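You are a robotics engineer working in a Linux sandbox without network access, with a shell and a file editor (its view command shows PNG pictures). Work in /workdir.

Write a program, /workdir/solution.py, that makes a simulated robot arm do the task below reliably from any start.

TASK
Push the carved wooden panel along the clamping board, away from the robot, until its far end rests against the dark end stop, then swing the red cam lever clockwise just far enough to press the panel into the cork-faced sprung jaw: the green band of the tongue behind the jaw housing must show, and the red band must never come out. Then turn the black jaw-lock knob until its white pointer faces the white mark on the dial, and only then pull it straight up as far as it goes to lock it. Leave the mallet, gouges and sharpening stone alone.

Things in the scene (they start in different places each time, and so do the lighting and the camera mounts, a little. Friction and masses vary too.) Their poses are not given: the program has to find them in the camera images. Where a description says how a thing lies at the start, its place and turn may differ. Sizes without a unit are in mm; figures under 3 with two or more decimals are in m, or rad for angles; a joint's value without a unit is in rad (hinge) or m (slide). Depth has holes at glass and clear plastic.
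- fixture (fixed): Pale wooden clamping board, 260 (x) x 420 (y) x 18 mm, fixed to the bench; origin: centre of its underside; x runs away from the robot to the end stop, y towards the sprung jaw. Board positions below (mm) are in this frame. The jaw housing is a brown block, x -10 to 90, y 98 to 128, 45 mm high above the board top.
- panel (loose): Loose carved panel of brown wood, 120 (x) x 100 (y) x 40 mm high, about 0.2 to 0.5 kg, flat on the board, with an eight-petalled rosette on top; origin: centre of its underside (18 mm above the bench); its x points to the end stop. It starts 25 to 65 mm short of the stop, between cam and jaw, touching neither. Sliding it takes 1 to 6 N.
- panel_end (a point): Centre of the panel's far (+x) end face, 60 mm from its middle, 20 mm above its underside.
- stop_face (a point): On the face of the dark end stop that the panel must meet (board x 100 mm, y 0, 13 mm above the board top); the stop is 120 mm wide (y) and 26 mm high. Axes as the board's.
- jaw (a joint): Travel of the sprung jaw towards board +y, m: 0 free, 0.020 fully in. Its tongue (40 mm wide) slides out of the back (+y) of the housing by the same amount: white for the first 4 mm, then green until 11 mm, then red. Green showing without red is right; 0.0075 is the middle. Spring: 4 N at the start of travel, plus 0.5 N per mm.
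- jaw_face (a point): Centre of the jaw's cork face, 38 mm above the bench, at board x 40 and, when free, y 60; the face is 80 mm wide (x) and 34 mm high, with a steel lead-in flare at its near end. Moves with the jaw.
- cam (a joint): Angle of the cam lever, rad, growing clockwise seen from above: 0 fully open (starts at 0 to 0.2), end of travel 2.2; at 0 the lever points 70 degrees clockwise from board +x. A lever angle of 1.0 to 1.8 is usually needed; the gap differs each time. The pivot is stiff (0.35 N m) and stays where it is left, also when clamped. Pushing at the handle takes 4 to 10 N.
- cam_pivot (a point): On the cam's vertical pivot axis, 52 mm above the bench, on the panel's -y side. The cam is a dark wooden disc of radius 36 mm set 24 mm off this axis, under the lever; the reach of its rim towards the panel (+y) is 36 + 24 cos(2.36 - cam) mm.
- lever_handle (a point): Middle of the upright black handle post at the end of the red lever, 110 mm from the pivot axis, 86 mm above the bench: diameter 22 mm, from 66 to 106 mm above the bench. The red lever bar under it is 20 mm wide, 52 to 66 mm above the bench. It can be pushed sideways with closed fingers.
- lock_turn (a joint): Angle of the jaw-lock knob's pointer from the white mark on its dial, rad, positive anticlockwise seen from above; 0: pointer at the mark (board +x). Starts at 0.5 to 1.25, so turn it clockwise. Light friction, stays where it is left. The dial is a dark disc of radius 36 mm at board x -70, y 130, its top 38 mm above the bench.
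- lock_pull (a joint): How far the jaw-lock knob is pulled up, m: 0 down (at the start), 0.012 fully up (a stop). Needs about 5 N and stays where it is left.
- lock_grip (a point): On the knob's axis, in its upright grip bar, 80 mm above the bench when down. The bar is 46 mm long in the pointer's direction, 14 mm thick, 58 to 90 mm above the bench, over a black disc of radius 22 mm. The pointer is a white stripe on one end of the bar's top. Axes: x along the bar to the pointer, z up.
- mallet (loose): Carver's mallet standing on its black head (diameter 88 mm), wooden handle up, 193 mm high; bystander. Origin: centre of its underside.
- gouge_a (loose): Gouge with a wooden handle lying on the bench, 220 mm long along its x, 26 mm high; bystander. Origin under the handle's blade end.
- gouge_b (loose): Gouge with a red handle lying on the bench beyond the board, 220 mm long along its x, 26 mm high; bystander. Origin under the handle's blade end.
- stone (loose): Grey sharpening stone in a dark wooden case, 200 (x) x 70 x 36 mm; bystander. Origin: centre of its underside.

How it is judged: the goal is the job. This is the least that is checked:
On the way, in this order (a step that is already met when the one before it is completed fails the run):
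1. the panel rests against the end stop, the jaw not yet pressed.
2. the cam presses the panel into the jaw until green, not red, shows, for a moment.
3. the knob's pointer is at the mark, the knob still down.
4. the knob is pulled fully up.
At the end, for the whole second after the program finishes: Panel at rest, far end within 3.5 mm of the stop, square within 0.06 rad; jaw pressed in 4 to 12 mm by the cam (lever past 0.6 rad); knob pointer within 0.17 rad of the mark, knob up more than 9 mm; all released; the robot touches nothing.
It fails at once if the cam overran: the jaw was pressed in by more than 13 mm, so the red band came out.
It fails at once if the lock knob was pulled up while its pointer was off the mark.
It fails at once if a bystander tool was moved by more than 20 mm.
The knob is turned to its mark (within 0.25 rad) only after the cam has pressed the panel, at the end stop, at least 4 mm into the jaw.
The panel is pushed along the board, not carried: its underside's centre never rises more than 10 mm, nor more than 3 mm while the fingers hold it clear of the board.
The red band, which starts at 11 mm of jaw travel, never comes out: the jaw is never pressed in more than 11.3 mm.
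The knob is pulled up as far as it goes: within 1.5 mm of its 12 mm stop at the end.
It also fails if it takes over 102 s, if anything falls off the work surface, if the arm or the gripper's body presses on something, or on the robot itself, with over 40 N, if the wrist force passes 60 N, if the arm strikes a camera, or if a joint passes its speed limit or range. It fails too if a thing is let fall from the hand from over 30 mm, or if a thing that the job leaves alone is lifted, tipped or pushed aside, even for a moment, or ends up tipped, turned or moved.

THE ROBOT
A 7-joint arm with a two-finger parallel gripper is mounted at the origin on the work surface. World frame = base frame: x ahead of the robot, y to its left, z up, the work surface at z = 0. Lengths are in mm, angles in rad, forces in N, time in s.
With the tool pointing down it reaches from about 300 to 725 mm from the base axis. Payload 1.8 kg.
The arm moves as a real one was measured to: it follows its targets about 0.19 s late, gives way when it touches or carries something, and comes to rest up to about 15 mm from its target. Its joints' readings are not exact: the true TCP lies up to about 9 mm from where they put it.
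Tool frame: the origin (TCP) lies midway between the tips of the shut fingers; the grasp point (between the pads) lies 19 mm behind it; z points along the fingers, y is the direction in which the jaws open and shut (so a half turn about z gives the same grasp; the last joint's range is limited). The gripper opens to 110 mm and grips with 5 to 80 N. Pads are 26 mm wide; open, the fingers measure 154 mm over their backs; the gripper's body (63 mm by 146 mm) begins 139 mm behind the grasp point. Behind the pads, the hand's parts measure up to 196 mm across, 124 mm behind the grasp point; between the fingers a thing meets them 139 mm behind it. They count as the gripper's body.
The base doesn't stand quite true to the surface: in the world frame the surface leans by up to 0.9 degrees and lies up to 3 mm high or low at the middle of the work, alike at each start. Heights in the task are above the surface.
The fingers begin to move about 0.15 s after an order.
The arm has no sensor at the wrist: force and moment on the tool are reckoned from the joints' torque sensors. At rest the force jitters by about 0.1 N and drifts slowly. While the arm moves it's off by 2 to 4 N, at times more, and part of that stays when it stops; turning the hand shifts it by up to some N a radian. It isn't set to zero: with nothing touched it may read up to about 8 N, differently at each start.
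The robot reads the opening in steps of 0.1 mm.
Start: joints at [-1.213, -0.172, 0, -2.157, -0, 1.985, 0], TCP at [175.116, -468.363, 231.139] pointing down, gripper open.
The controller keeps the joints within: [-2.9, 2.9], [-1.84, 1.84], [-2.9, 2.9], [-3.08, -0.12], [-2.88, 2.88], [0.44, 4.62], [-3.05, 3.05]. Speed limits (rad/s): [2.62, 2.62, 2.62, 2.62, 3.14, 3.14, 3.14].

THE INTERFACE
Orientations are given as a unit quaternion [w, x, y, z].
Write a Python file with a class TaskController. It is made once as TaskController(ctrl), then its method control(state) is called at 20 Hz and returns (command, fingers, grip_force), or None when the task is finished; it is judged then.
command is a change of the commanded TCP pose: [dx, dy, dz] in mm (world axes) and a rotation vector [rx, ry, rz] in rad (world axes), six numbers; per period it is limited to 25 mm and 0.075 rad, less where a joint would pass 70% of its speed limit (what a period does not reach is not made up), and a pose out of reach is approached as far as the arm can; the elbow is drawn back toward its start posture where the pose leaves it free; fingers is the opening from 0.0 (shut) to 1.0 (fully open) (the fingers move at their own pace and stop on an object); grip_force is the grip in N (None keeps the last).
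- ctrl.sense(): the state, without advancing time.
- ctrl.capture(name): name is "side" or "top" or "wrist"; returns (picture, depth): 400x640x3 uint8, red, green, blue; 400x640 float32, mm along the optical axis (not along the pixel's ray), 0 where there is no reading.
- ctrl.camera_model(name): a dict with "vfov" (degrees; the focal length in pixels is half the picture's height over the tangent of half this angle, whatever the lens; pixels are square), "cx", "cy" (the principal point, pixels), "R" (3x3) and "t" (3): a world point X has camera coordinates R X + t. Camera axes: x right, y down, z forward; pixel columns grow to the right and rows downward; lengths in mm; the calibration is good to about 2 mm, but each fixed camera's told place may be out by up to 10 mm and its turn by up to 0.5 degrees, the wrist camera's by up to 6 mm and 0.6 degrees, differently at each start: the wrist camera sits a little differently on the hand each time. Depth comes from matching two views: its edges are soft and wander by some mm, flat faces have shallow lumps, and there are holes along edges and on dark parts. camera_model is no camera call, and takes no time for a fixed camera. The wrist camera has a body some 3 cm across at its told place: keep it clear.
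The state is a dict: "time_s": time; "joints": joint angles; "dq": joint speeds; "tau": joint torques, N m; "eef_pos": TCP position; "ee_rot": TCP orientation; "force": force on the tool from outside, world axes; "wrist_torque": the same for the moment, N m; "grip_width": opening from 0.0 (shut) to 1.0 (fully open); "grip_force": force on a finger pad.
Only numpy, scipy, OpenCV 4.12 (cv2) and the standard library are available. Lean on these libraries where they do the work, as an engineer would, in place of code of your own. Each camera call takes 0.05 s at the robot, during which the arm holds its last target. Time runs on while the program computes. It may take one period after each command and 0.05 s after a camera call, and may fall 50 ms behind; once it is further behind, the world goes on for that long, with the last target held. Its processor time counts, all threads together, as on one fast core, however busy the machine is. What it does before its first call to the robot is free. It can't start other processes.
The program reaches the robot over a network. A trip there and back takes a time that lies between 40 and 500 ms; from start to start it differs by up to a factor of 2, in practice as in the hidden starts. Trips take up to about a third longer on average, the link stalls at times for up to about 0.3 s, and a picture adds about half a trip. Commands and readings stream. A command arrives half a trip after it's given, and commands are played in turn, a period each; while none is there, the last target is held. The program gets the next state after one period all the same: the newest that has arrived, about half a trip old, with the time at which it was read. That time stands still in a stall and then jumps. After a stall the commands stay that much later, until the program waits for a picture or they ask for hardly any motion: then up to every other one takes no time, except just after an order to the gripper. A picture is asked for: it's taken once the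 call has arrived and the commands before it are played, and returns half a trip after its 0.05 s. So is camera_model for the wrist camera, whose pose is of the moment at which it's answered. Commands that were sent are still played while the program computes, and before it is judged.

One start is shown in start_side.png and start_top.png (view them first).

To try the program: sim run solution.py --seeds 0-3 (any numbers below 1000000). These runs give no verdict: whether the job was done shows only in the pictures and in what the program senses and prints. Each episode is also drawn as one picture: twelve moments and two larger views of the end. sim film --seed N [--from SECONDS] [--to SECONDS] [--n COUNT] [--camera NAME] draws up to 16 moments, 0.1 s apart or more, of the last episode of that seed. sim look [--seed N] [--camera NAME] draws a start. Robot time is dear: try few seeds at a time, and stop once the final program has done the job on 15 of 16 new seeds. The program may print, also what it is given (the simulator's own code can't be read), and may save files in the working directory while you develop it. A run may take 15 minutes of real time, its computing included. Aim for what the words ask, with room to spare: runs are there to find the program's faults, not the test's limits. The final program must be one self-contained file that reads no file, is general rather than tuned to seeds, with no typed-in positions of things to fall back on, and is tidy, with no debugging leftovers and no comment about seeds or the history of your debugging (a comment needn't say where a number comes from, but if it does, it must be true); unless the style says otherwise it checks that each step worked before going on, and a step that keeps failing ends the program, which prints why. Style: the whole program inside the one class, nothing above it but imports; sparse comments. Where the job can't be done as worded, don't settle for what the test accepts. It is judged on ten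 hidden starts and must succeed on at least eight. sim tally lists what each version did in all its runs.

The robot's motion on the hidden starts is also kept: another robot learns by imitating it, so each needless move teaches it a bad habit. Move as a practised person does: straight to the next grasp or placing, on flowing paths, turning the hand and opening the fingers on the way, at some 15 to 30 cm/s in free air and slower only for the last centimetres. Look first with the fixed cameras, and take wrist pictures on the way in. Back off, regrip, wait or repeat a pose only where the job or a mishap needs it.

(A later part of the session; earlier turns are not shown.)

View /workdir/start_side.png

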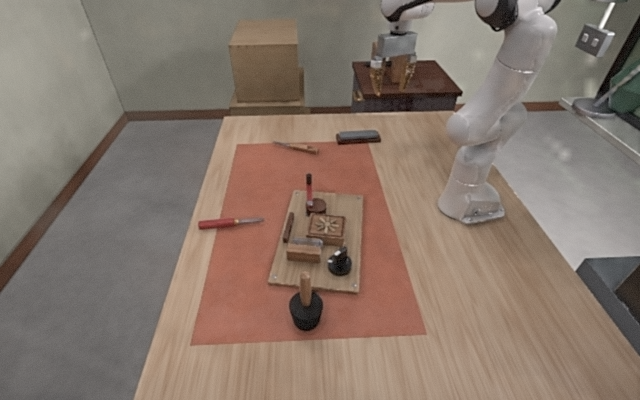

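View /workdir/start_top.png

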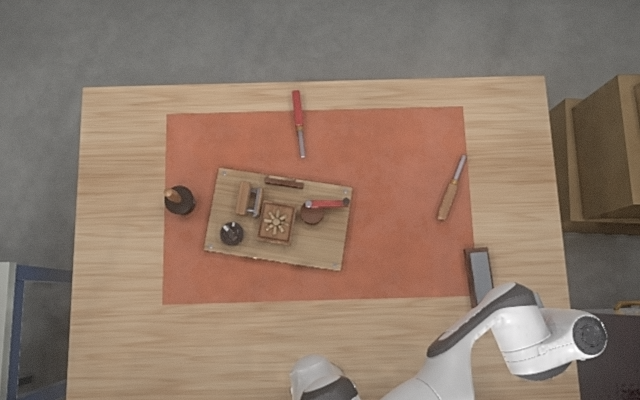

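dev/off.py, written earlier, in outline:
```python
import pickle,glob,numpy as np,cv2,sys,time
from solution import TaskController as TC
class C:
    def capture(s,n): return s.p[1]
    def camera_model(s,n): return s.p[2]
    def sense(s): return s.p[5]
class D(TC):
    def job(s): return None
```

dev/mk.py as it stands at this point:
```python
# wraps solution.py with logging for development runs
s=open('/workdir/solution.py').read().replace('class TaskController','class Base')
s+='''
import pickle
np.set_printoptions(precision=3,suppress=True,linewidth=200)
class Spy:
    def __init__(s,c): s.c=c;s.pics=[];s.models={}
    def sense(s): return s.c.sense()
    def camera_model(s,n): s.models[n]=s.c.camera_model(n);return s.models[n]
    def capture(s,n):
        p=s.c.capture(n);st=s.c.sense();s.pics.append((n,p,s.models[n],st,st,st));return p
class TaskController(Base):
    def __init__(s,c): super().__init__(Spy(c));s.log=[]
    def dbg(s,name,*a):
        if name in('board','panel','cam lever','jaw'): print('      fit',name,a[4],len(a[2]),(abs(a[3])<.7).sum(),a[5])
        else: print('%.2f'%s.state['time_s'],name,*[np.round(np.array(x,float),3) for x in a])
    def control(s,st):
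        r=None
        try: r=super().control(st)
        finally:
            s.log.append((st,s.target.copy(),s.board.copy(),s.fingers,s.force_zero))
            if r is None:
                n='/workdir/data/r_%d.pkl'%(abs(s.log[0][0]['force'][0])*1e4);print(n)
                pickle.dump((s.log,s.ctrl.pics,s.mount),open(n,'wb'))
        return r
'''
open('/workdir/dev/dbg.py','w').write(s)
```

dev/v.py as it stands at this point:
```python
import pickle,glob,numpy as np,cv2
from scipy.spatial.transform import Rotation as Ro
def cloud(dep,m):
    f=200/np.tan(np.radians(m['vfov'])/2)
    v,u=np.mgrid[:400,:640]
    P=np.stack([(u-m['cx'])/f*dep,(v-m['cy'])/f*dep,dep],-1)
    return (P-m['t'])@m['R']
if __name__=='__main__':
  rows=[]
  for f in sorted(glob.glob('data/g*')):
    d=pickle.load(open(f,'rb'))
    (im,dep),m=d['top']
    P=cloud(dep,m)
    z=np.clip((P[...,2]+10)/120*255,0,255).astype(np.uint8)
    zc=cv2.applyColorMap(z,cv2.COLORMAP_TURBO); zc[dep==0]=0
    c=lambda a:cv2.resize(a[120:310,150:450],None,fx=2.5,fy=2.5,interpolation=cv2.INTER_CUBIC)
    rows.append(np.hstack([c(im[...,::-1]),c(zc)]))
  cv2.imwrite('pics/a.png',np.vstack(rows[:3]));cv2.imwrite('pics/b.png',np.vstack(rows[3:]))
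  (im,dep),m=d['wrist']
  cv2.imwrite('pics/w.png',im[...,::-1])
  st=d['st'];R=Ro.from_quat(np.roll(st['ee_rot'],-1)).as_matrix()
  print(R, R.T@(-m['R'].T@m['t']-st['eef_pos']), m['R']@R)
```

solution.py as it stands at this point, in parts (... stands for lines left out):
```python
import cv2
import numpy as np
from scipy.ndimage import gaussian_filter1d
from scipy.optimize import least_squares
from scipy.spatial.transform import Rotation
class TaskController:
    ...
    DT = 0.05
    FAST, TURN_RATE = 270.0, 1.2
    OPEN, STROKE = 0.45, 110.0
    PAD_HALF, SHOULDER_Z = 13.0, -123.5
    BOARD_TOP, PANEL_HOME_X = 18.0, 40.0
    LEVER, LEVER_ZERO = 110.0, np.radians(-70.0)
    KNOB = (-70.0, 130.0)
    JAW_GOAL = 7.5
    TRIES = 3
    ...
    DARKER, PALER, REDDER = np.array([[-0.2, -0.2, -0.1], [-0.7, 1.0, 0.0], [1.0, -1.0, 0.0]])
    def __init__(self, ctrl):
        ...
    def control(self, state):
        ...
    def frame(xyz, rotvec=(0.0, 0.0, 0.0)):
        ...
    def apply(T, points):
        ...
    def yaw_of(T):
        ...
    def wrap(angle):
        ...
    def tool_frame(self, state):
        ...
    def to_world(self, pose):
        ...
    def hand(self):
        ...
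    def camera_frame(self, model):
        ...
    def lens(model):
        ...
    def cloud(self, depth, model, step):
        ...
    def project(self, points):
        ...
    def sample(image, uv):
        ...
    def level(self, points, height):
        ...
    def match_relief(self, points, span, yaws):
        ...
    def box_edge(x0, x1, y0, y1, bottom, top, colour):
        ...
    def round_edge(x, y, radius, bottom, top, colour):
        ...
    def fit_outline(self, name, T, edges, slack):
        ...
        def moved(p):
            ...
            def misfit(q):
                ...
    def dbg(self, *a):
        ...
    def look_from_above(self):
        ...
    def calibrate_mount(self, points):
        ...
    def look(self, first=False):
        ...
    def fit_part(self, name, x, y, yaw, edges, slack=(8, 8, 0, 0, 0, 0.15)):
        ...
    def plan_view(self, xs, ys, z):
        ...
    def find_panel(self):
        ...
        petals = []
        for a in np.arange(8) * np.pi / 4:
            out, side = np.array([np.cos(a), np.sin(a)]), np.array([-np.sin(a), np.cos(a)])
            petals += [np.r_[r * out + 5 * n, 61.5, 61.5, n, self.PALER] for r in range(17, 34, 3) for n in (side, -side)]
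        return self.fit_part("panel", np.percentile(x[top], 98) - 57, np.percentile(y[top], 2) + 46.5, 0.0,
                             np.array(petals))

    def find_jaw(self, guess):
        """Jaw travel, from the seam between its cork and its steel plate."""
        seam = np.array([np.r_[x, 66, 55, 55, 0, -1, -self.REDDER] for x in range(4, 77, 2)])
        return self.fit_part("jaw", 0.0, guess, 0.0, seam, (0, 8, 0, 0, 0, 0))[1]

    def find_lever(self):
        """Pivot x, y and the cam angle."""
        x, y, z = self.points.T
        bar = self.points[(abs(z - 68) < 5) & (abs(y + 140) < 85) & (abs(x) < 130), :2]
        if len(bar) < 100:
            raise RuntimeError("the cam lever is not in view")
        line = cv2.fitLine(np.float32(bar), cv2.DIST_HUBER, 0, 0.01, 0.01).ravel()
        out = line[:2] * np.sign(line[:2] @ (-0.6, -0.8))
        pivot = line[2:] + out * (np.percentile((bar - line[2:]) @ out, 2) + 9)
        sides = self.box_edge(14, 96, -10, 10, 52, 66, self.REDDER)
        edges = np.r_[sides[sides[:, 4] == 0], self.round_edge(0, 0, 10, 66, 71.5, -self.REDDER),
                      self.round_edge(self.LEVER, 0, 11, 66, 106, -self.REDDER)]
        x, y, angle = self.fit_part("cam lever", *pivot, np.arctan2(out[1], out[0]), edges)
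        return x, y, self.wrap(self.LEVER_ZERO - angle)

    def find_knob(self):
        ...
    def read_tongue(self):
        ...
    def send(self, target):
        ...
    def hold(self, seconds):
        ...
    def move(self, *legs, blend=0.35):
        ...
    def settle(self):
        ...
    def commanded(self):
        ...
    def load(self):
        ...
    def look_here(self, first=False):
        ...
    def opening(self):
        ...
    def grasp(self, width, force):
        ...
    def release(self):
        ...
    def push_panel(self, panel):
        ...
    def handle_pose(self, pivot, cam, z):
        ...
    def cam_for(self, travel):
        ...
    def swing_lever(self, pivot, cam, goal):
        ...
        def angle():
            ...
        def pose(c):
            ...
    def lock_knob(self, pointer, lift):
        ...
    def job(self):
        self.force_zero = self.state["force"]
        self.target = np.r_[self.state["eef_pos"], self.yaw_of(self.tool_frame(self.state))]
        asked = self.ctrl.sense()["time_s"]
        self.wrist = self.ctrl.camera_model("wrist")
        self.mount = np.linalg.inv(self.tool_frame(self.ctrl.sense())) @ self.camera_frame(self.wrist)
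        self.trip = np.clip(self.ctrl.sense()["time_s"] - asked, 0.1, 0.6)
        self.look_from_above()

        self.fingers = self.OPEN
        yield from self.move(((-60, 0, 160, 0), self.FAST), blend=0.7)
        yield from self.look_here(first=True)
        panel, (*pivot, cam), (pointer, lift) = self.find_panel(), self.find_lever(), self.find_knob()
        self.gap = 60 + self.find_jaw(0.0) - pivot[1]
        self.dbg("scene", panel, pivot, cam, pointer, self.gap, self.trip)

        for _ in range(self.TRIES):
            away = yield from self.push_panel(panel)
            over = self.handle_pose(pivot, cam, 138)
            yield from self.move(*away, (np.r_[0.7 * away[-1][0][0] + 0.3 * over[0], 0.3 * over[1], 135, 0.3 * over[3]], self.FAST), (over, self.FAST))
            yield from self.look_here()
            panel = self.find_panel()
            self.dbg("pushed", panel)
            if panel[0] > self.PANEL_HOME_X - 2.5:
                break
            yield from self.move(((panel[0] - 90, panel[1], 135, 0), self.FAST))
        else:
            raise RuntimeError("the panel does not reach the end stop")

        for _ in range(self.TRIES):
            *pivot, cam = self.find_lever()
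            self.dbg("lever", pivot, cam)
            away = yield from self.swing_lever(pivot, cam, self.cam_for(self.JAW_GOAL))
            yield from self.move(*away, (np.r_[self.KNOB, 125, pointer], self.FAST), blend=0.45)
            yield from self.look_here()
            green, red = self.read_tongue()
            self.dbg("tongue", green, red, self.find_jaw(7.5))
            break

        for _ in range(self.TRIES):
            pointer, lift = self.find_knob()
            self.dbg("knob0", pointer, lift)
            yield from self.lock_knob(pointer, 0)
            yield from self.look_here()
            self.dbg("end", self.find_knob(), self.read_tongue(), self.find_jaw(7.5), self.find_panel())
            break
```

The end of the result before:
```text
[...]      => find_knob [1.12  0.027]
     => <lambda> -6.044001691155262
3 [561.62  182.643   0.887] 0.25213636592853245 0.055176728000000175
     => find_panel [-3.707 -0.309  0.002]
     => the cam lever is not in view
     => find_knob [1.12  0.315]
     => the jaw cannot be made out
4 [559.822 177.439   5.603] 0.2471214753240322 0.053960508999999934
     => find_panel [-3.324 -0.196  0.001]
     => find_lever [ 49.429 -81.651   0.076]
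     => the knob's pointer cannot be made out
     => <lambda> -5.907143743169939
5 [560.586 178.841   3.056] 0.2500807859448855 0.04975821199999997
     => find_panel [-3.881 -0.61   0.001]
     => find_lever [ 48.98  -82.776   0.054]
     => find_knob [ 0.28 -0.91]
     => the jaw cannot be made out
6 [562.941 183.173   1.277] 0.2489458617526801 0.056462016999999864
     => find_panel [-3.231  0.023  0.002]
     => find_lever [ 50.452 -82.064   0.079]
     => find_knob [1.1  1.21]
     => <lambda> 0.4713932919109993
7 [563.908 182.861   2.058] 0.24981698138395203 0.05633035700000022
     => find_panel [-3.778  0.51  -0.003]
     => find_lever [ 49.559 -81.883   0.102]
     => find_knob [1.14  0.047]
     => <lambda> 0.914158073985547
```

```bash
cd /workdir; cat > dev/cal3.py <<'E'
import sys;sys.path.insert(0,'dev')
from off import *
class Q(D):
    def dbg(s,name,*a):
        if name=='jaw':print(a[3][:10],a[4:])
for f in sorted(glob.glob('data/s_*')):
    log,pics,b=pickle.load(open(f,'rb'))
    c=C();d=Q(c);c.p=pics[0];d.look_from_above()
    d.wrist=pics[1][2];d.mount=np.linalg.inv(d.tool_frame(pics[1][5]))@d.camera_frame(d.wrist)
    for k in (2,5,6):
        c.p=pics[k];d.look(k==2)
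        col,_=d.plan_view(np.arange(10,70.),np.arange(54,82.),55.);col=np.median(col,0)
        print(np.int32((col[:,0]-col[:,1])*100));print(np.int32((col[:,0]-col[:,2])*100))
        try: print(d.find_jaw(0))
        except Exception as e:print(e)
E
python3 dev/cal3.py
```

```text
[27 27 28 28 30 30 26 22 21 21 20 18 15 11  6  3  2  2  2  3  5  9 14 14 16 19 19 18]
[50 51 51 52 55 59 51 43 41 41 40 35 28 19 10  5  2  2  2  4  8 18 29 33 38 39 41 40]
[-0.22  -0.221  0.002  0.002  0.224  0.225  0.225  0.225  0.226 -0.223] (np.int64(37), array([0.988]))
0.9884539474155929
[28 33 32 33 33 33 33 27 22 21 21 20 18 15 10  6  3  2  2  2  4  6 14 25 31 33 32 32]
[51 61 60 60 60 62 64 51 43 41 42 40 35 27 18 10  5  3  2  3  5 10 23 44 57 61 61 59]
[-0.045 -0.246 -0.247 -0.247 -0.397 -0.046 -0.046 -0.046 -0.046 -0.249] (np.int64(37), array([-5.035]))
-5.034798036995824
[30 33 31 31 30 25 21 20 21 20 18 15 10  6  3  2  1  2  3  5  8 13 15 16 17 18 17 18]
[58 63 62 62 62 50 42 41 41 39 35 28 18 10  5  2  2  3  5  8 15 24 30 35 36 37 38 39]
[ 0.219  0.005  0.005 -0.213 -0.213  0.005  0.22   0.005  0.005 -0.214] (np.int64(37), array([0.015]))
0.015355533036625957
[26 27 28 30 32 33 25 20 20 20 20 18 14 10  5  2  1  1  1  1  2  6 16 15 19 19 20 19]
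[46 45 47 51 57 61 47 39 38 40 39 33 26 16  7  3  1  0  0  1  3  9 27 32 36 37 39 37]
[-0.243 -0.027 -0.027 -0.027 -0.027 -0.027 -0.027 -0.028 -0.028 -0.028] (np.int64(37), array([-6.044]))
-6.044001691155262
[40 40 40 40 43 39 25 20 20 20 19 15  9  4  0  0  0  0  0  0  3 11 27 28 28 28 28 28]
[65 67 67 70 79 72 47 38 38 38 36 28 16  6  1  0  0  0  0  0  4 17 45 50 51 50 52 52]
the jaw cannot be made out
[33 31 30 32 33 25 20 20 20 20 18 16 12  8  4  2  2  2  2  2  5  9 11 12 13 16 17 17]
[58 55 55 61 64 48 38 39 40 39 34 29 21 12  6  3  2  2  2  4  8 16 20 23 25 30 34 35]
[ 0.006  0.006  0.006  0.006  0.006  0.006 -0.215  0.006 -0.216  0.006] (np.int64(37), array([0.487]))
0.48696813525543803
```

```bash
cd /workdir; python3 - <<'E'
s=open('solution.py').read()
a=s.index("    def find_jaw"); b=s.index("    def find_lever")
s=s[:a]+s[b:]
s=s.replace("60 + self.find_jaw(0.0) - pivot[1]","60 - pivot[1]").replace(", self.find_jaw(7.5)","")
open('solution.py','w').write(s)
E
python3 dev/mk.py; sim run dev/dbg.py --seeds 1-2
```

```text
seed 1: ran (25.12 s, 0.24 s of it while the program computed)
  peaks (forces smoothed over 0.04 s; joint_speed as a share of its limit): {'wrist_N': 11.05, 'joint_speed': 0.48}
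  printed:
    4.48 mount 2.53 3.786 1.142 171.0 262.0
          fit board 300 280 260 [ 2.788 -0.295  0.429  0.001  0.     0.009]
          fit panel 96 96 86 [0.818 0.645 0.001]
          fit cam lever 109 106 82 [-0.916 -0.304  0.006]
    4.48 knob 0.699 89.92 185.0
    4.48 scene [-3.697  0.132  0.001] [ 49.45 -83.03] 0.058 1.12 143.03 0.1
    7.04 push [-34.681   1.859  33.54    0.004] [-19.      0.132  33.      0.   ] [-3.693  0.253  4.267]
    7.76 push [-34.802   1.397  33.099   0.006] [-14.      0.132  33.      0.   ] [-6.253  0.835  5.651]
    8.45 push [-34.928   0.909  32.873   0.007] [-9.     0.132 33.     0.   ] [-8.087  1.421  6.294]
          fit board 139 138 128 [ 1.029 -0.494  0.361 -0.    -0.001  0.006]
          fit panel 56 48 40 [1.703 2.609 0.003]
    10.84 pushed [40.268  1.519  0.003]
          fit cam lever 120 96 71 [-2.174 -0.504 -0.014]
    10.84 lever [ 50.06  -82.147] 0.069
    12.08 grasp 19.671 24.955 [  78.699 -190.098   73.012    1.104] [-2.18  -0.979  0.036]
    14.62 swing 1.439 1.469 1.35 2.812 [  7.327 -10.875  -4.011   0.021] [ 4.498 -6.902 -2.526]
    15.65 swing 1.439 1.559 1.448 2.812 [  6.006 -10.569  -4.171   0.016] [ 3.098 -9.832 -2.686]
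          fit board 342 313 304 [-0.126 -0.505 -0.195 -0.    -0.001 -0.002]
    18.65 tongue 1.0 0.0
    18.65 knob 0.899 90.853 220.0
    18.65 knob0 1.08 0.853
    19.94 grasp 12.216 39.833 [-72.028 131.604  65.832   1.086] [-3.763 -0.924  3.726]
    21.44 turn [-72.552 132.925  65.929   0.068] [-70. 130.  66.   0.] [-1.951 -1.807  4.078] 11.906
    22.11 turn [-72.613 133.056  65.921  -0.034] [-70.    130.     66.     -0.068] [-1.221 -1.729  3.319] 11.802
          fit board 203 193 190 [ 0.442 -3.964 -0.684  0.001 -0.    -0.003]
    23.65 knob 0.854 91.265 209.0
          fit panel 96 96 98 [ 0.355  0.901 -0.003]
    23.65 end [-0.04   1.265] [0. 0.] [40.266 18.66  -0.003]
    /workdir/data/r_797.pkl
seed 2: ran (23.25 s, 0.23 s of it while the program computed)
  peaks (forces smoothed over 0.04 s; joint_speed as a share of its limit): {'wrist_N': 8.15, 'joint_speed': 0.49}
  printed:
    3.83 mount 4.387 -1.23 -0.734 149.0 245.0
          fit board 305 294 272 [ 1.948 -1.837 -0.788  0.001  0.    -0.001]
          fit panel 96 96 98 [ 0.869 -0.247 -0.023]
          fit cam lever 115 100 77 [-0.047 -0.615  0.014]
    3.83 knob 0.711 90.501 186.0
    3.83 scene [-12.552   1.835  -0.023] [ 49.737 -80.514] 0.066 1.04 140.514 0.175
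    6.66 push [-33.824   3.474  32.922   0.008] [-19.      1.835  33.     -0.   ] [-7.372 -0.334  2.145]
          fit board 147 133 138 [ 0.248 -1.769  0.549  0.    -0.     0.006]
          fit panel 58 55 52 [ 1.935  1.229 -0.003]
    9.07 pushed [40.105  3.442 -0.003]
          fit cam lever 120 78 68 [-3.411 -0.686  0.013]
    9.07 lever [ 49.216 -80.226] 0.051
    10.38 grasp 19.567 24.939 [  79.868 -183.893   74.822    1.117] [-1.226 -0.545 -1.95 ]
    12.82 swing 1.313 1.343 1.239 -0.591 [ 7.785 -8.49  -1.705  0.02 ] [ 2.922 -6.421 -0.285]
    13.74 swing 1.313 1.418 1.314 -0.591 [ 7.132 -9.027 -1.81   0.021] [ 4.273 -5.97  -1.857]
          fit board 355 332 326 [-1.959  0.204 -0.633 -0.001 -0.001 -0.003]
    16.52 tongue 2.75 0.0
    16.52 knob 1.0 91.557 223.0
    16.52 knob0 0.98 1.557
    17.93 grasp 12.113 40.03 [-72.951 131.533  66.296   0.99 ] [-3.507 -4.802  2.622]
    19.45 turn [-73.73  132.823  66.315   0.057] [-70. 130.  66.   0.] [-2.782 -0.436  4.073] 11.906
    20.13 turn [-73.783 132.939  66.314  -0.017] [-70.    130.     66.     -0.057] [-4.175 -0.963  3.3  ] 11.802
          fit board 222 209 204 [ 0.62  -1.051 -1.045  0.    -0.    -0.003]
    21.80 knob 1.007 91.469 217.0
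          fit panel 96 96 95 [-0.344  0.106  0.002]
    21.80 end [-0.04   1.469] [1. 0.] [40.417 17.819  0.002]
    /workdir/data/r_1715.pkl
seed 1 drawn, picture: /workdir/pics/film_10_1.png
seed 2 drawn, picture: /workdir/pics/film_10_2.png
2 run
```

View /workdir/pics/film_10_1.png

```bash
cd /workdir; cat > dev/rv.py <<'E'
import sys;sys.path.insert(0,'dev')
from off import *
def replay(f,cls=D):
    log,pics,mount=pickle.load(open(f,'rb'))
    c=C();d=cls(c);c.p=pics[0];d.look_from_above();d.wrist=pics[1][2];d.mount=mount
    for k in range(1,len(pics)):
        c.p=pics[k];d.im=np.zeros((800,1280,3),'u1')
        d.board=[l for l in log if l[0]['time_s']>pics[k][3]['time_s']+.01 or l is log[-1]][0][2]
        d.look();yield k,d,pics[k]
class Q(D):
    def dbg(s,*a):pass
if __name__=='__main__':
  rows=[];T=[]
  for f in sys.argv[1:]:
    r=[]
    for k,d,p in replay(f,Q):
        r.append(p[1][0][...,::-1])
        if k>=3:
            P=d.points;m=(abs(P[:,0]-40)<15)&(abs(P[:,1]-132.5)<1.5)
            print(k,np.linalg.inv(d.view)[:3,3],'z',np.median(P[m,2]) if m.any() else 0)
            col,_=d.plan_view(np.arange(100,-20,-.25),np.arange(160,50,-.25),45.);T.append(np.uint8(np.clip(np.exp(col[...,::-1])-8,0,255)))
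            col,_=d.plan_view(np.arange(28,53.),np.arange(122,146.),45.);col=np.median(col,0);print(np.int32(100*(col[:,1]-col[:,0])));print(np.int32(np.exp(col[:,2])))
    rows+=[np.hstack(r[:2]),np.hstack(r[2:4])]
  cv2.imwrite('pics/a.png',np.vstack(rows));cv2.imwrite('pics/b.png',np.hstack(T))
E
python3 dev/rv.py data/r_797.pkl data/r_1715.pkl
cat > dev/tr.py <<'E'
import sys;sys.path.insert(0,'dev')
from off import *
log,pics,mount=pickle.load(open(sys.argv[1],'rb'));d=D(None)
for st,t,B,f,z in log[::int(sys.argv[4]) if len(sys.argv)>4 else 2]:
    if float(sys.argv[2])<st['time_s']<float(sys.argv[3]):
        d.state,d.target,d.board,d.force_zero=st,t,B,z
        R=d.tool_frame(st)
        print('%.2f'%st['time_s'],d.commanded().round(2),d.hand().round(2),d.load().round(1),(R[:2,2]@B[:2,:2]).round(3),'%.2f %.1f %.0f'%(f,d.opening(),st['grip_force']))
E
python3 dev/tr.py data/r_797.pkl 4.4 24 3
```

View /workdir/pics/a.png

View /workdir/pics/b.png

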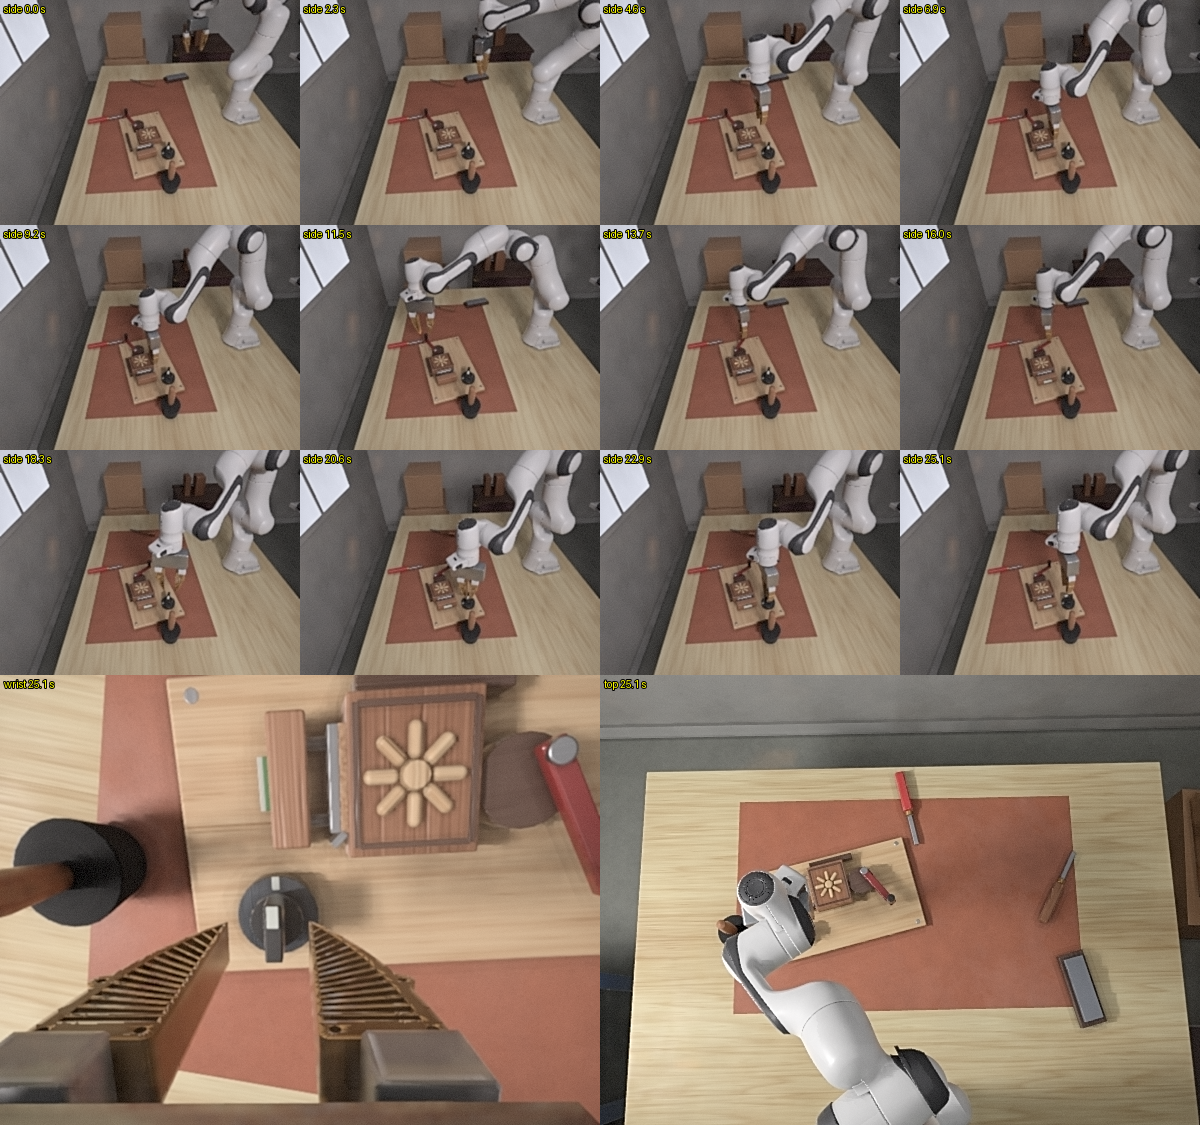

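```text
3 [-17.237 184.059 352.202] z 54.19177287674637
[-22 -20 -15  -8   2  11  15  12   6   2   0  -2  -4  -6 -10 -15 -17 -18 -18 -18 -18 -18 -18 -17]
[120 121 114 106  92  85  90 104 137 162 170 176 182 173 145 117 112 113 113 115 116 117 120 120]
4 [ 20.484 101.222 355.379] z 54.102614040825074
[-25 -23 -23 -24 -24 -21 -16  -9   0   8  10   7   2   0  -3  -7 -11 -14 -16 -16 -17 -16 -17 -17]
[122 132 136 128 125 134 142 139 120 106 115 145 177 191 194 182 154 140 139 140 142 143 143 143]
3 [-11.942 186.125 350.039] z 54.09174894721281
[-25 -22 -16  -5   9  21  23  15   6   0  -2  -4  -7 -10 -14 -19 -20 -21 -21 -20 -19 -20 -20 -19]
[ 92  93  84  67  65  71  78 103 154 184 189 183 163 140 111  88  85  86  89  94  97  98 101 107]
4 [ 24.063 109.567 355.749] z 54.41536086688697
[-25 -26 -26 -26 -26 -23 -16  -4   9  17  12   5   0  -2  -5 -10 -16 -19 -19 -19 -19 -19 -19 -19]
[106 105 103 101  98  92  88  79  70  74  98 147 178 185 175 135 101  94  99 105 108 110 112 112]
4.66 [-66.69  25.84 152.99  -0.01] [-68.26  29.02 157.85  -0.  ] [-0.2 -0.2  0. ] [-0.005  0.013] 0.45 49.5 0
4.80 [-75.02  18.7  131.34  -0.01] [-68.31  29.3  157.84  -0.  ] [0.3 0.3 0.3] [-0.005  0.013] 0.45 49.5 0
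4.94 [-85.32   9.88 104.58  -0.  ] [-68.26  29.04 157.87  -0.  ] [ 0.4 -0.   0.6] [-0.005  0.013] 0.45 49.5 0
5.08 [-93.89   2.4   78.47  -0.  ] [-68.6   27.64 155.69  -0.01] [0.9 0.4 2.4] [-0.006  0.013] 0.45 49.5 0
5.24 [-95.68   0.17  54.93  -0.  ] [-72.22  21.03 136.98  -0.01] [2.  1.1 2.6] [-0.003  0.013] 0.45 49.5 0
5.40 [-92.09   0.13  37.08   0.  ] [-82.5   11.4  106.17  -0.02] [ 2.2 -1.   3.2] [-0.005  0.012] 0.45 49.5 0
5.56 [-81.41   0.13  33.     0.  ] [-92.87   3.22  76.88  -0.02] [ 1.5 -0.5  1.3] [-0.01  0.01] 0.45 49.5 0
5.70 [-70.32   0.13  33.     0.  ] [-96.22   0.45  57.08  -0.02] [ 0.7 -0.9  2. ] [-0.009  0.009] 0.45 49.5 0
5.84 [-59.81   0.13  33.     0.  ] [-94.93   0.48  41.95  -0.01] [ 1.  -0.4  1.5] [-0.009  0.009] 0.45 49.5 0
5.97 [-49.31   0.13  33.     0.  ] [-91.23   0.55  34.41   0.  ] [-1.5  0.5  0.9] [-0.012  0.01 ] 0.45 49.5 0
6.16 [-39.29   0.13  33.     0.  ] [-76.29   0.83  34.7    0.  ] [0.6 0.3 0.2] [-0.002  0.011] 0.45 49.5 0
6.26 [-31.44   0.13  33.     0.  ] [-67.71   1.11  35.32   0.  ] [-1.3  0.8  0.6] [0.005 0.012] 0.45 49.5 0
6.44 [-24.71   0.13  33.     0.  ] [-52.65   1.68  35.46   0.01] [0.1 0.5 1.7] [0.015 0.014] 0.45 49.5 0
6.59 [-19.88   0.13  33.     0.  ] [-42.02   2.03  35.39   0.01] [ 1.2 -0.4  1.3] [0.018 0.015] 0.45 49.5 0
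6.76 [-19.     0.13  33.     0.  ] [-34.45   2.25  34.78   0.  ] [-1.9 -0.6  1.8] [0.013 0.015] 0.45 49.5 1
6.90 [-19.     0.13  33.     0.  ] [-34.55   2.03  33.74   0.  ] [-3.6  0.5  3.5] [-0.002  0.013] 0.45 49.5 3
7.04 [-18.93   0.13  33.     0.  ] [-34.68   1.86  33.54   0.  ] [-3.7  0.3  4.3] [-0.011  0.011] 0.45 49.5 3
7.20 [-16.84   0.13  33.     0.  ] [-34.76   1.73  33.36   0.  ] [-4.6  0.   4.5] [-0.014  0.009] 0.45 49.5 3
7.35 [-14.23   0.13  33.     0.  ] [-34.79   1.63  33.15   0.  ] [-4.8  0.2  4.4] [-0.015  0.007] 0.45 49.5 3
7.51 [-14.     0.13  33.     0.  ] [-34.76   1.58  33.11   0.01] [-5.7  0.7  4.8] [-0.015  0.004] 0.45 49.5 3
7.63 [-14.     0.13  33.     0.  ] [-34.76   1.49  33.1    0.01] [-5.9  0.9  4.9] [-0.017  0.003] 0.45 49.5 4
7.81 [-13.6    0.13  33.     0.  ] [-34.82   1.36  33.09   0.01] [-6.2  1.   5.7] [-0.022  0.001] 0.45 49.5 4
7.96 [-10.7    0.13  33.     0.  ] [-34.87   1.24  32.93   0.01] [-6.4  0.6  5.7] [-0.024 -0.001] 0.45 49.5 4
8.10 [-9.04  0.13 33.    0.  ] [-34.88   1.18  32.86   0.01] [-6.3  0.8  6.2] [-0.024 -0.003] 0.45 49.5 4
8.25 [-9.    0.13 33.    0.  ] [-34.88   1.03  32.85   0.01] [-6.8  1.4  6. ] [-0.025 -0.004] 0.45 49.5 4
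8.41 [-9.    0.13 33.    0.  ] [-34.91   0.93  32.87   0.01] [-8.   1.5  6.5] [-0.029 -0.006] 0.45 49.5 5
8.52 [-12.43   0.13  33.3    0.  ] [-34.96   0.91  32.88   0.01] [-8.5  1.4  6.9] [-0.032 -0.006] 0.45 49.5 5
8.70 [-26.87   0.13  34.7    0.  ] [-34.97   0.89  32.89   0.01] [-8.6  1.4  6.8] [-0.033 -0.007] 0.45 49.5 5
8.86 [-41.04   0.13  44.17   0.  ] [-35.02   0.89  32.83   0.01] [-8.5  1.4  7. ] [-0.034 -0.007] 0.45 49.5 5
9.01 [-44.17  -2.56  71.5    0.02] [-35.27   0.86  32.62   0.  ] [-5.4  1.   5.3] [-0.034 -0.007] 0.45 49.5 3
9.13 [-33.27 -20.08  99.34   0.12] [-35.66   0.34  32.14   0.  ] [-0.2 -0.   2.7] [-0.033 -0.008] 0.45 49.5 1
9.28 [-15.59 -46.22 123.42   0.27] [-35.74  -1.58  36.52   0.  ] [ 0.9  1.3 -1.1] [-0.023 -0.01 ] 0.45 49.5 0
9.42 [  3.74 -74.7  134.83   0.44] [-34.69  -4.49  52.81   0.01] [ 0.1  0.5 -2. ] [-0.01  -0.011] 0.45 49.5 1
9.60 [  24.24 -104.88  136.1     0.62] [-27.17 -20.54  90.32   0.12] [0.9 2.  0.4] [ 0.007 -0.017] 0.45 49.5 0
9.75 [  44.81 -135.17  136.79    0.8 ] [-12.37 -47.35 121.68   0.26] [-0.1  2.7  2.5] [ 0.017 -0.019] 0.45 49.5 0
9.89 [  65.2  -165.18  137.47    0.98] [  2.58 -77.24 140.47   0.42] [-0.3  2.9  1.2] [ 0.026 -0.021] 0.45 49.5 0
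10.04 [  78.92 -185.37  137.93    1.1 ] [  19.26 -108.03  145.52    0.59] [-0.1  1.7  2.7] [ 0.028 -0.023] 0.45 49.5 0
10.21 [  80.98 -188.41  138.      1.12] [  39.8  -140.33  142.7     0.79] [-1.4  1.4 -0.7] [ 0.023 -0.022] 0.45 49.5 0
10.36 [  80.98 -188.41  138.      1.12] [  58.73 -169.05  140.65    0.96] [-0.5  2.6  0.5] [ 0.019 -0.021] 0.45 49.5 0
10.50 [  84.36 -190.3   133.04    1.11] [  76.05 -191.39  134.3     1.05] [0.8 1.  0.6] [ 0.017 -0.02 ] 0.45 49.5 0
10.99 [  83.34 -189.65  122.66    1.11] [  86.3  -193.07  132.35    1.1 ] [ 0.2  0.  -0.4] [ 0.015 -0.016] 0.45 49.5 0
11.12 [  81.23 -188.32   99.48    1.11] [  86.4  -193.1   132.57    1.1 ] [ 0.2  0.1 -0.7] [ 0.016 -0.016] 0.45 49.5 0
11.27 [  80.51 -187.86   82.66    1.11] [  86.24 -193.08  131.98    1.1 ] [-0.2 -0.1 -0.3] [ 0.015 -0.015] 0.45 49.5 0
11.44 [  80.49 -187.85   74.78    1.11] [  82.61 -192.1   121.76    1.1 ] [-1.  -0.4  1.4] [ 0.001 -0.012] 0.45 49.5 0
11.59 [  80.49 -187.85   74.      1.11] [  80.14 -191.07  101.44    1.1 ] [-0.6  0.8  1. ] [-0.007 -0.009] 0.00 49.5 0
11.74 [  80.49 -187.85   74.      1.11] [  78.62 -190.24   81.98    1.1 ] [-0.   0.8 -0.9] [-0.013 -0.007] 0.00 49.5 0
11.88 [  80.49 -187.85   74.      1.11] [  78.04 -189.93   73.71    1.1 ] [-1.2 -0.8 -0.5] [-0.016 -0.005] 0.00 49.5 0
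12.03 [  80.49 -187.85   74.      1.11] [  78.45 -189.99   73.03    1.1 ] [-0.1 -1.8 -2. ] [-0.015 -0.005] 0.00 20.6 7
12.16 [  77.06 -189.25   74.      1.08] [  78.7  -190.11   73.02    1.1 ] [-2.2 -0.9 -0.4] [-0.014 -0.006] 0.00 19.7 25
12.34 [  61.97 -192.99   74.      0.95] [  78.69 -190.12   73.02    1.1 ] [-2.4 -0.9 -0.1] [-0.014 -0.006] 0.00 19.7 25
12.47 [  42.63 -193.54   74.      0.78] [  78.65 -190.16   72.98    1.1 ] [-2.  -0.2  0.4] [-0.014 -0.006] 0.00 19.7 25
12.64 [  23.45 -190.58   74.      0.61] [  78.49 -190.29   72.86    1.08] [-0.8  3.1  2.8] [-0.011 -0.001] 0.00 19.7 25
12.79 [   5.08 -184.34   74.      0.43] [  73.79 -191.44   72.7     0.97] [0.6 2.6 1. ] [-0.002  0.002] 0.00 19.6 25
12.94 [ -11.61 -175.27   74.      0.26] [  58.76 -193.65   72.39    0.82] [1.8 2.5 1.5] [-0.002 -0.001] 0.00 19.6 25
13.10 [ -24.47 -165.54   74.      0.12] [  39.05 -193.35   71.98    0.64] [1.9 0.6 0.1] [-0.003 -0.005] 0.00 19.6 25
13.25 [ -32.88 -157.32   74.      0.01] [  20.14 -189.7    71.61    0.47] [ 5.3 -0.3  0.8] [-0.005 -0.009] 0.00 19.5 25
13.34 [ -38.37 -150.85   74.     -0.06] [   9.1  -185.9    71.35    0.36] [ 3.5 -3.4  0.2] [-0.006 -0.01 ] 0.00 19.5 25
13.53 [ -42.21 -145.64   74.     -0.12] [ -10.65 -175.46   70.87    0.17] [ 4.  -5.2 -1.5] [-0.007 -0.01 ] 0.00 19.5 25
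13.68 [ -45.47 -140.6    74.     -0.18] [ -20.97 -167.7    70.63    0.06] [ 4.4 -5.2 -0.9] [-0.008 -0.008] 0.00 19.4 25
13.82 [ -48.47 -135.41   74.     -0.23] [ -27.68 -161.46   70.44   -0.03] [ 5.5 -5.5 -2.5] [-0.006 -0.007] 0.00 19.4 25
14.00 [ -50.87 -130.78   74.     -0.28] [ -33.08 -155.66   70.29   -0.1 ] [ 4.6 -6.7 -1.2] [-0.006 -0.006] 0.00 19.4 25
14.12 [ -51.65 -129.25   74.     -0.29] [ -36.13 -151.98   70.22   -0.14] [ 4.5 -6.7 -1.4] [-0.007 -0.005] 0.00 19.4 25
14.30 [ -51.66 -129.22   74.     -0.29] [ -40.45 -146.16   70.08   -0.21] [ 2.9 -7.4 -2.1] [-0.008 -0.003] 0.00 19.4 25
14.44 [ -51.66 -129.22   74.     -0.29] [ -43.07 -142.22   70.02   -0.25] [ 3.  -7.2 -2.9] [-0.008 -0.002] 0.00 19.4 25
14.54 [ -51.66 -129.22   74.     -0.29] [ -44.   -140.67   70.     -0.26] [ 4.1 -7.  -2.4] [-0.007 -0.002] 0.00 19.4 25
14.75 [ -52.1  -128.16   74.     -0.3 ] [ -44.53 -139.73   69.98   -0.27] [ 4.4 -7.4 -1.9] [-0.007 -0.002] 0.00 19.4 25
14.89 [ -53.91 -123.74   74.     -0.34] [ -44.62 -139.58   69.97   -0.28] [ 4.2 -7.2 -2.1] [-0.007 -0.001] 0.00 19.4 25
15.04 [ -55.3  -120.35   74.     -0.38] [ -44.71 -139.39   69.98   -0.28] [ 3.7 -7.7 -1.7] [-0.007 -0.001] 0.00 19.4 25
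15.17 [ -55.45 -119.98   74.     -0.38] [ -45.23 -138.47   69.94   -0.29] [ 2.8 -8.8 -0.8] [-0.007 -0.001] 0.00 19.4 25
15.34 [ -55.45 -119.98   74.     -0.38] [ -47.44 -134.56   69.88   -0.33] [ 3.6 -9.2 -2.3] [-0.009  0.   ] 0.00 19.4 25
15.50 [ -55.45 -119.98   74.     -0.38] [ -49.03 -131.4    69.85   -0.36] [  4.1 -10.2  -1.8] [-0.01 -0.  ] 0.00 19.4 25
15.65 [ -55.26 -120.32   73.87   -0.38] [ -49.44 -130.55   69.83   -0.36] [ 3.1 -9.8 -2.7] [-0.009 -0.   ] 0.45 19.4 25
15.79 [ -51.95 -126.15   71.57   -0.37] [ -49.53 -130.4    69.81   -0.37] [ 2.9 -9.6 -2.3] [-0.009 -0.   ] 0.45 19.4 25
15.94 [ -49.5  -130.46   69.87   -0.36] [ -49.52 -130.36   69.83   -0.37] [ 2.6 -9.5 -2.4] [-0.009 -0.   ] 0.45 19.4 25
16.08 [ -49.44 -130.55   69.83   -0.36] [ -49.36 -129.42   69.85   -0.37] [ 2.  -5.9 -0.4] [-0.009  0.   ] 0.45 36.1 0
16.24 [ -49.44 -130.55   73.42   -0.36] [ -48.87 -126.64   69.82   -0.36] [ 1.9 -4.7  0.1] [-0.009  0.001] 0.45 49.1 0
16.38 [ -49.46 -130.35   92.8    -0.36] [ -49.18 -128.29   69.8    -0.37] [ 1.9 -5.3 -0.1] [-0.009  0.001] 0.45 49.5 0
16.55 [ -50.04 -122.97  116.91   -0.32] [ -49.53 -130.2    69.79   -0.37] [ 2.  -3.8  0. ] [-0.009  0.001] 0.45 49.5 0
16.69 [-51.94 -98.91 124.77  -0.18] [ -48.67 -130.18   70.89   -0.37] [ 1.3 -4.4 -0.6] [-0.007  0.001] 0.45 49.5 0
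16.85 [-54.42 -67.54 125.    -0.01] [ -43.94 -129.2    83.72   -0.37] [ 3.2 -3.2 -1.8] [0.004 0.001] 0.45 49.5 0
16.99 [-56.91 -35.94 125.     0.17] [ -41.51 -121.43  105.53   -0.32] [ 2.6 -6.   0.2] [0.01  0.004] 0.45 49.5 0
17.14 [-59.4   -4.35 125.     0.35] [-40.2  -99.85 122.11  -0.2 ] [ 2.1 -4.2  1.2] [0.017 0.006] 0.45 49.5 0
17.25 [-61.89  27.24 125.     0.53] [-39.59 -76.54 125.93  -0.08] [ 2.7 -4.7  1.1] [0.019 0.008] 0.45 49.5 0
17.45 [-64.38  58.83 125.     0.71] [-44.32 -29.15 122.93   0.16] [ 2.5 -1.6 -0.1] [0.01  0.011] 0.45 49.5 0
17.60 [-66.87  90.37 125.     0.89] [-48.45   3.74 121.22   0.34] [ 3.  -1.6  0.5] [0.005 0.012] 0.45 49.5 0
17.73 [-69.02 117.56 125.     1.05] [-51.39  31.77 121.35   0.5 ] [ 1.9 -1.8  0. ] [0.004 0.013] 0.45 49.5 0
17.90 [-69.93 129.09 125.     1.11] [-56.53  65.62 121.47   0.69] [ 0.8 -1.7  0.4] [0.004 0.015] 0.45 49.5 0
18.02 [-70.   130.   125.     1.12] [-61.82  90.88 121.53   0.83] [ 0.4 -0.1 -0.2] [0.003 0.015] 0.45 49.5 0
18.18 [-70.   130.   125.     1.12] [-67.94 118.48 122.54   0.99] [-0.2 -0.1 -0.2] [0.004 0.016] 0.45 49.5 0
18.70 [-75.88 129.06 128.92   1.12] [-75.79 131.64 130.37   1.1 ] [0.2 0.2 0.1] [0.009 0.016] 0.45 49.5 0
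18.84 [-73.59 129.43 112.55   1.1 ] [-75.71 131.37 130.36   1.1 ] [-0.  -0.3 -0.3] [0.009 0.016] 0.45 49.5 0
19.01 [-70.67 129.89  88.93   1.08] [-75.87 131.83 130.33   1.1 ] [-0.1 -1.2  0.1] [0.009 0.016] 0.45 49.5 0
19.11 [-70.   130.    73.7    1.08] [-76.19 131.76 129.45   1.1 ] [-0.  -1.3  0.6] [0.007 0.015] 0.45 49.5 0
19.28 [-70.   130.    67.42   1.08] [-76.6  130.74 118.64   1.1 ] [ 1.3 -0.6  1. ] [-0.003  0.014] 0.45 49.5 0
19.45 [-70.   130.    67.     1.08] [-72.42 130.74  95.23   1.09] [-0.4 -1.2  0.9] [-0.007  0.014] 0.00 49.5 0
19.60 [-70.   130.    67.     1.08] [-71.86 130.94  75.29   1.09] [0.  0.2 0.2] [-0.015  0.014] 0.00 49.5 0
19.74 [-70.   130.    67.     1.08] [-72.15 131.31  66.62   1.09] [-1.1 -0.4 -0.5] [-0.019  0.013] 0.00 49.5 0
19.91 [-70.   130.    67.     1.08] [-71.98 131.48  65.83   1.09] [-0.8 -0.9  0.1] [-0.019  0.012] 0.00 20.5 0
20.02 [-70.   130.    66.97   1.05] [-72.05 131.71  65.84   1.09] [-2.9 -1.5  2.2] [-0.018  0.011] 0.00 12.2 40
20.20 [-70.   130.    66.83   0.9 ] [-72.05 131.69  65.84   1.09] [-3.1 -1.   2.4] [-0.018  0.01 ] 0.00 12.2 40
20.34 [-70.   130.    66.67   0.72] [-72.01 131.67  65.87   1.08] [-2.9 -0.6  1.9] [-0.018  0.009] 0.00 12.2 40
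20.51 [-70.   130.    66.5    0.54] [-72.07 131.73  65.85   1.03] [-2.6 -0.6  2.8] [-0.017  0.008] 0.00 12.2 40
20.66 [-70.   130.    66.33   0.36] [-72.09 131.9   65.89   0.9 ] [-2.7 -2.1  3.9] [-0.017  0.005] 0.00 12.2 40
20.81 [-70.   130.    66.17   0.18] [-72.14 132.07  65.92   0.73] [-3.1 -1.3  4. ] [-0.016  0.003] 0.00 12.1 40
20.95 [-70.   130.    66.03   0.03] [-72.25 132.23  65.91   0.57] [-2.6 -0.1  4.2] [-0.015  0.   ] 0.00 12.0 40
21.09 [-70. 130.  66.   0.] [-72.37 132.45  65.93   0.4 ] [-2.  -2.   4.3] [-0.014 -0.002] 0.00 12.0 40
21.24 [-70. 130.  66.   0.] [-72.48 132.68  65.92   0.23] [-1.9 -0.4  4.3] [-0.014 -0.004] 0.00 11.9 40
21.40 [-70. 130.  66.   0.] [-72.54 132.89  65.93   0.09] [-1.9 -1.8  4.6] [-0.013 -0.006] 0.00 11.9 40
21.55 [-70.   130.    66.    -0.02] [-72.56 132.93  65.93   0.04] [-0.9 -0.9  4.7] [-0.013 -0.006] 0.00 11.9 40
21.69 [-70.   130.    66.    -0.06] [-72.57 132.96  65.93   0.03] [-1.6 -1.3  4.4] [-0.013 -0.006] 0.00 11.8 40
21.86 [-70.   130.    66.    -0.07] [-72.57 132.99  65.94   0.01] [-1.2 -0.7  4.5] [-0.013 -0.006] 0.00 11.8 40
22.01 [-70.   130.    66.    -0.07] [-72.59 133.04  65.93  -0.02] [-1.7 -1.8  3.1] [-0.013 -0.006] 0.00 11.8 40
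22.16 [-70.   130.    66.    -0.07] [-72.61 133.07  65.92  -0.04] [-1.1 -1.7  3.3] [-0.013 -0.006] 0.45 11.8 40
22.31 [-70.   130.    66.    -0.07] [-72.6  133.07  65.94  -0.05] [-1.1 -2.   3.2] [-0.013 -0.006] 0.45 11.8 40
22.46 [-70.   130.    67.98  -0.07] [-72.6  133.07  65.93  -0.05] [-1.3 -1.8  3.6] [-0.013 -0.006] 0.45 12.4 18
22.57 [-70.   130.    86.37  -0.07] [-71.59 131.05  65.94  -0.05] [ 3.1 -1.7  0.5] [-0.012 -0.006] 0.45 42.0 0
22.71 [-70.   130.   115.47  -0.07] [-70.54 127.81  65.95  -0.06] [ 3.8 -1.7 -0.3] [-0.011 -0.007] 0.45 49.1 0
22.90 [-70.   130.   133.18  -0.07] [-69.64 127.43  67.    -0.06] [ 3.9 -2.2 -0.8] [-0.009 -0.007] 0.45 49.5 0
23.05 [-70.   130.   135.    -0.07] [-64.76 128.93  79.39  -0.06] [ 2.9 -1.4 -2. ] [ 0.003 -0.003] 0.45 49.5 0
23.20 [-70.   130.   135.    -0.07] [-62.23 129.71 106.33  -0.06] [ 5.3 -2.3 -0.5] [ 0.007 -0.001] 0.45 49.5 0
```

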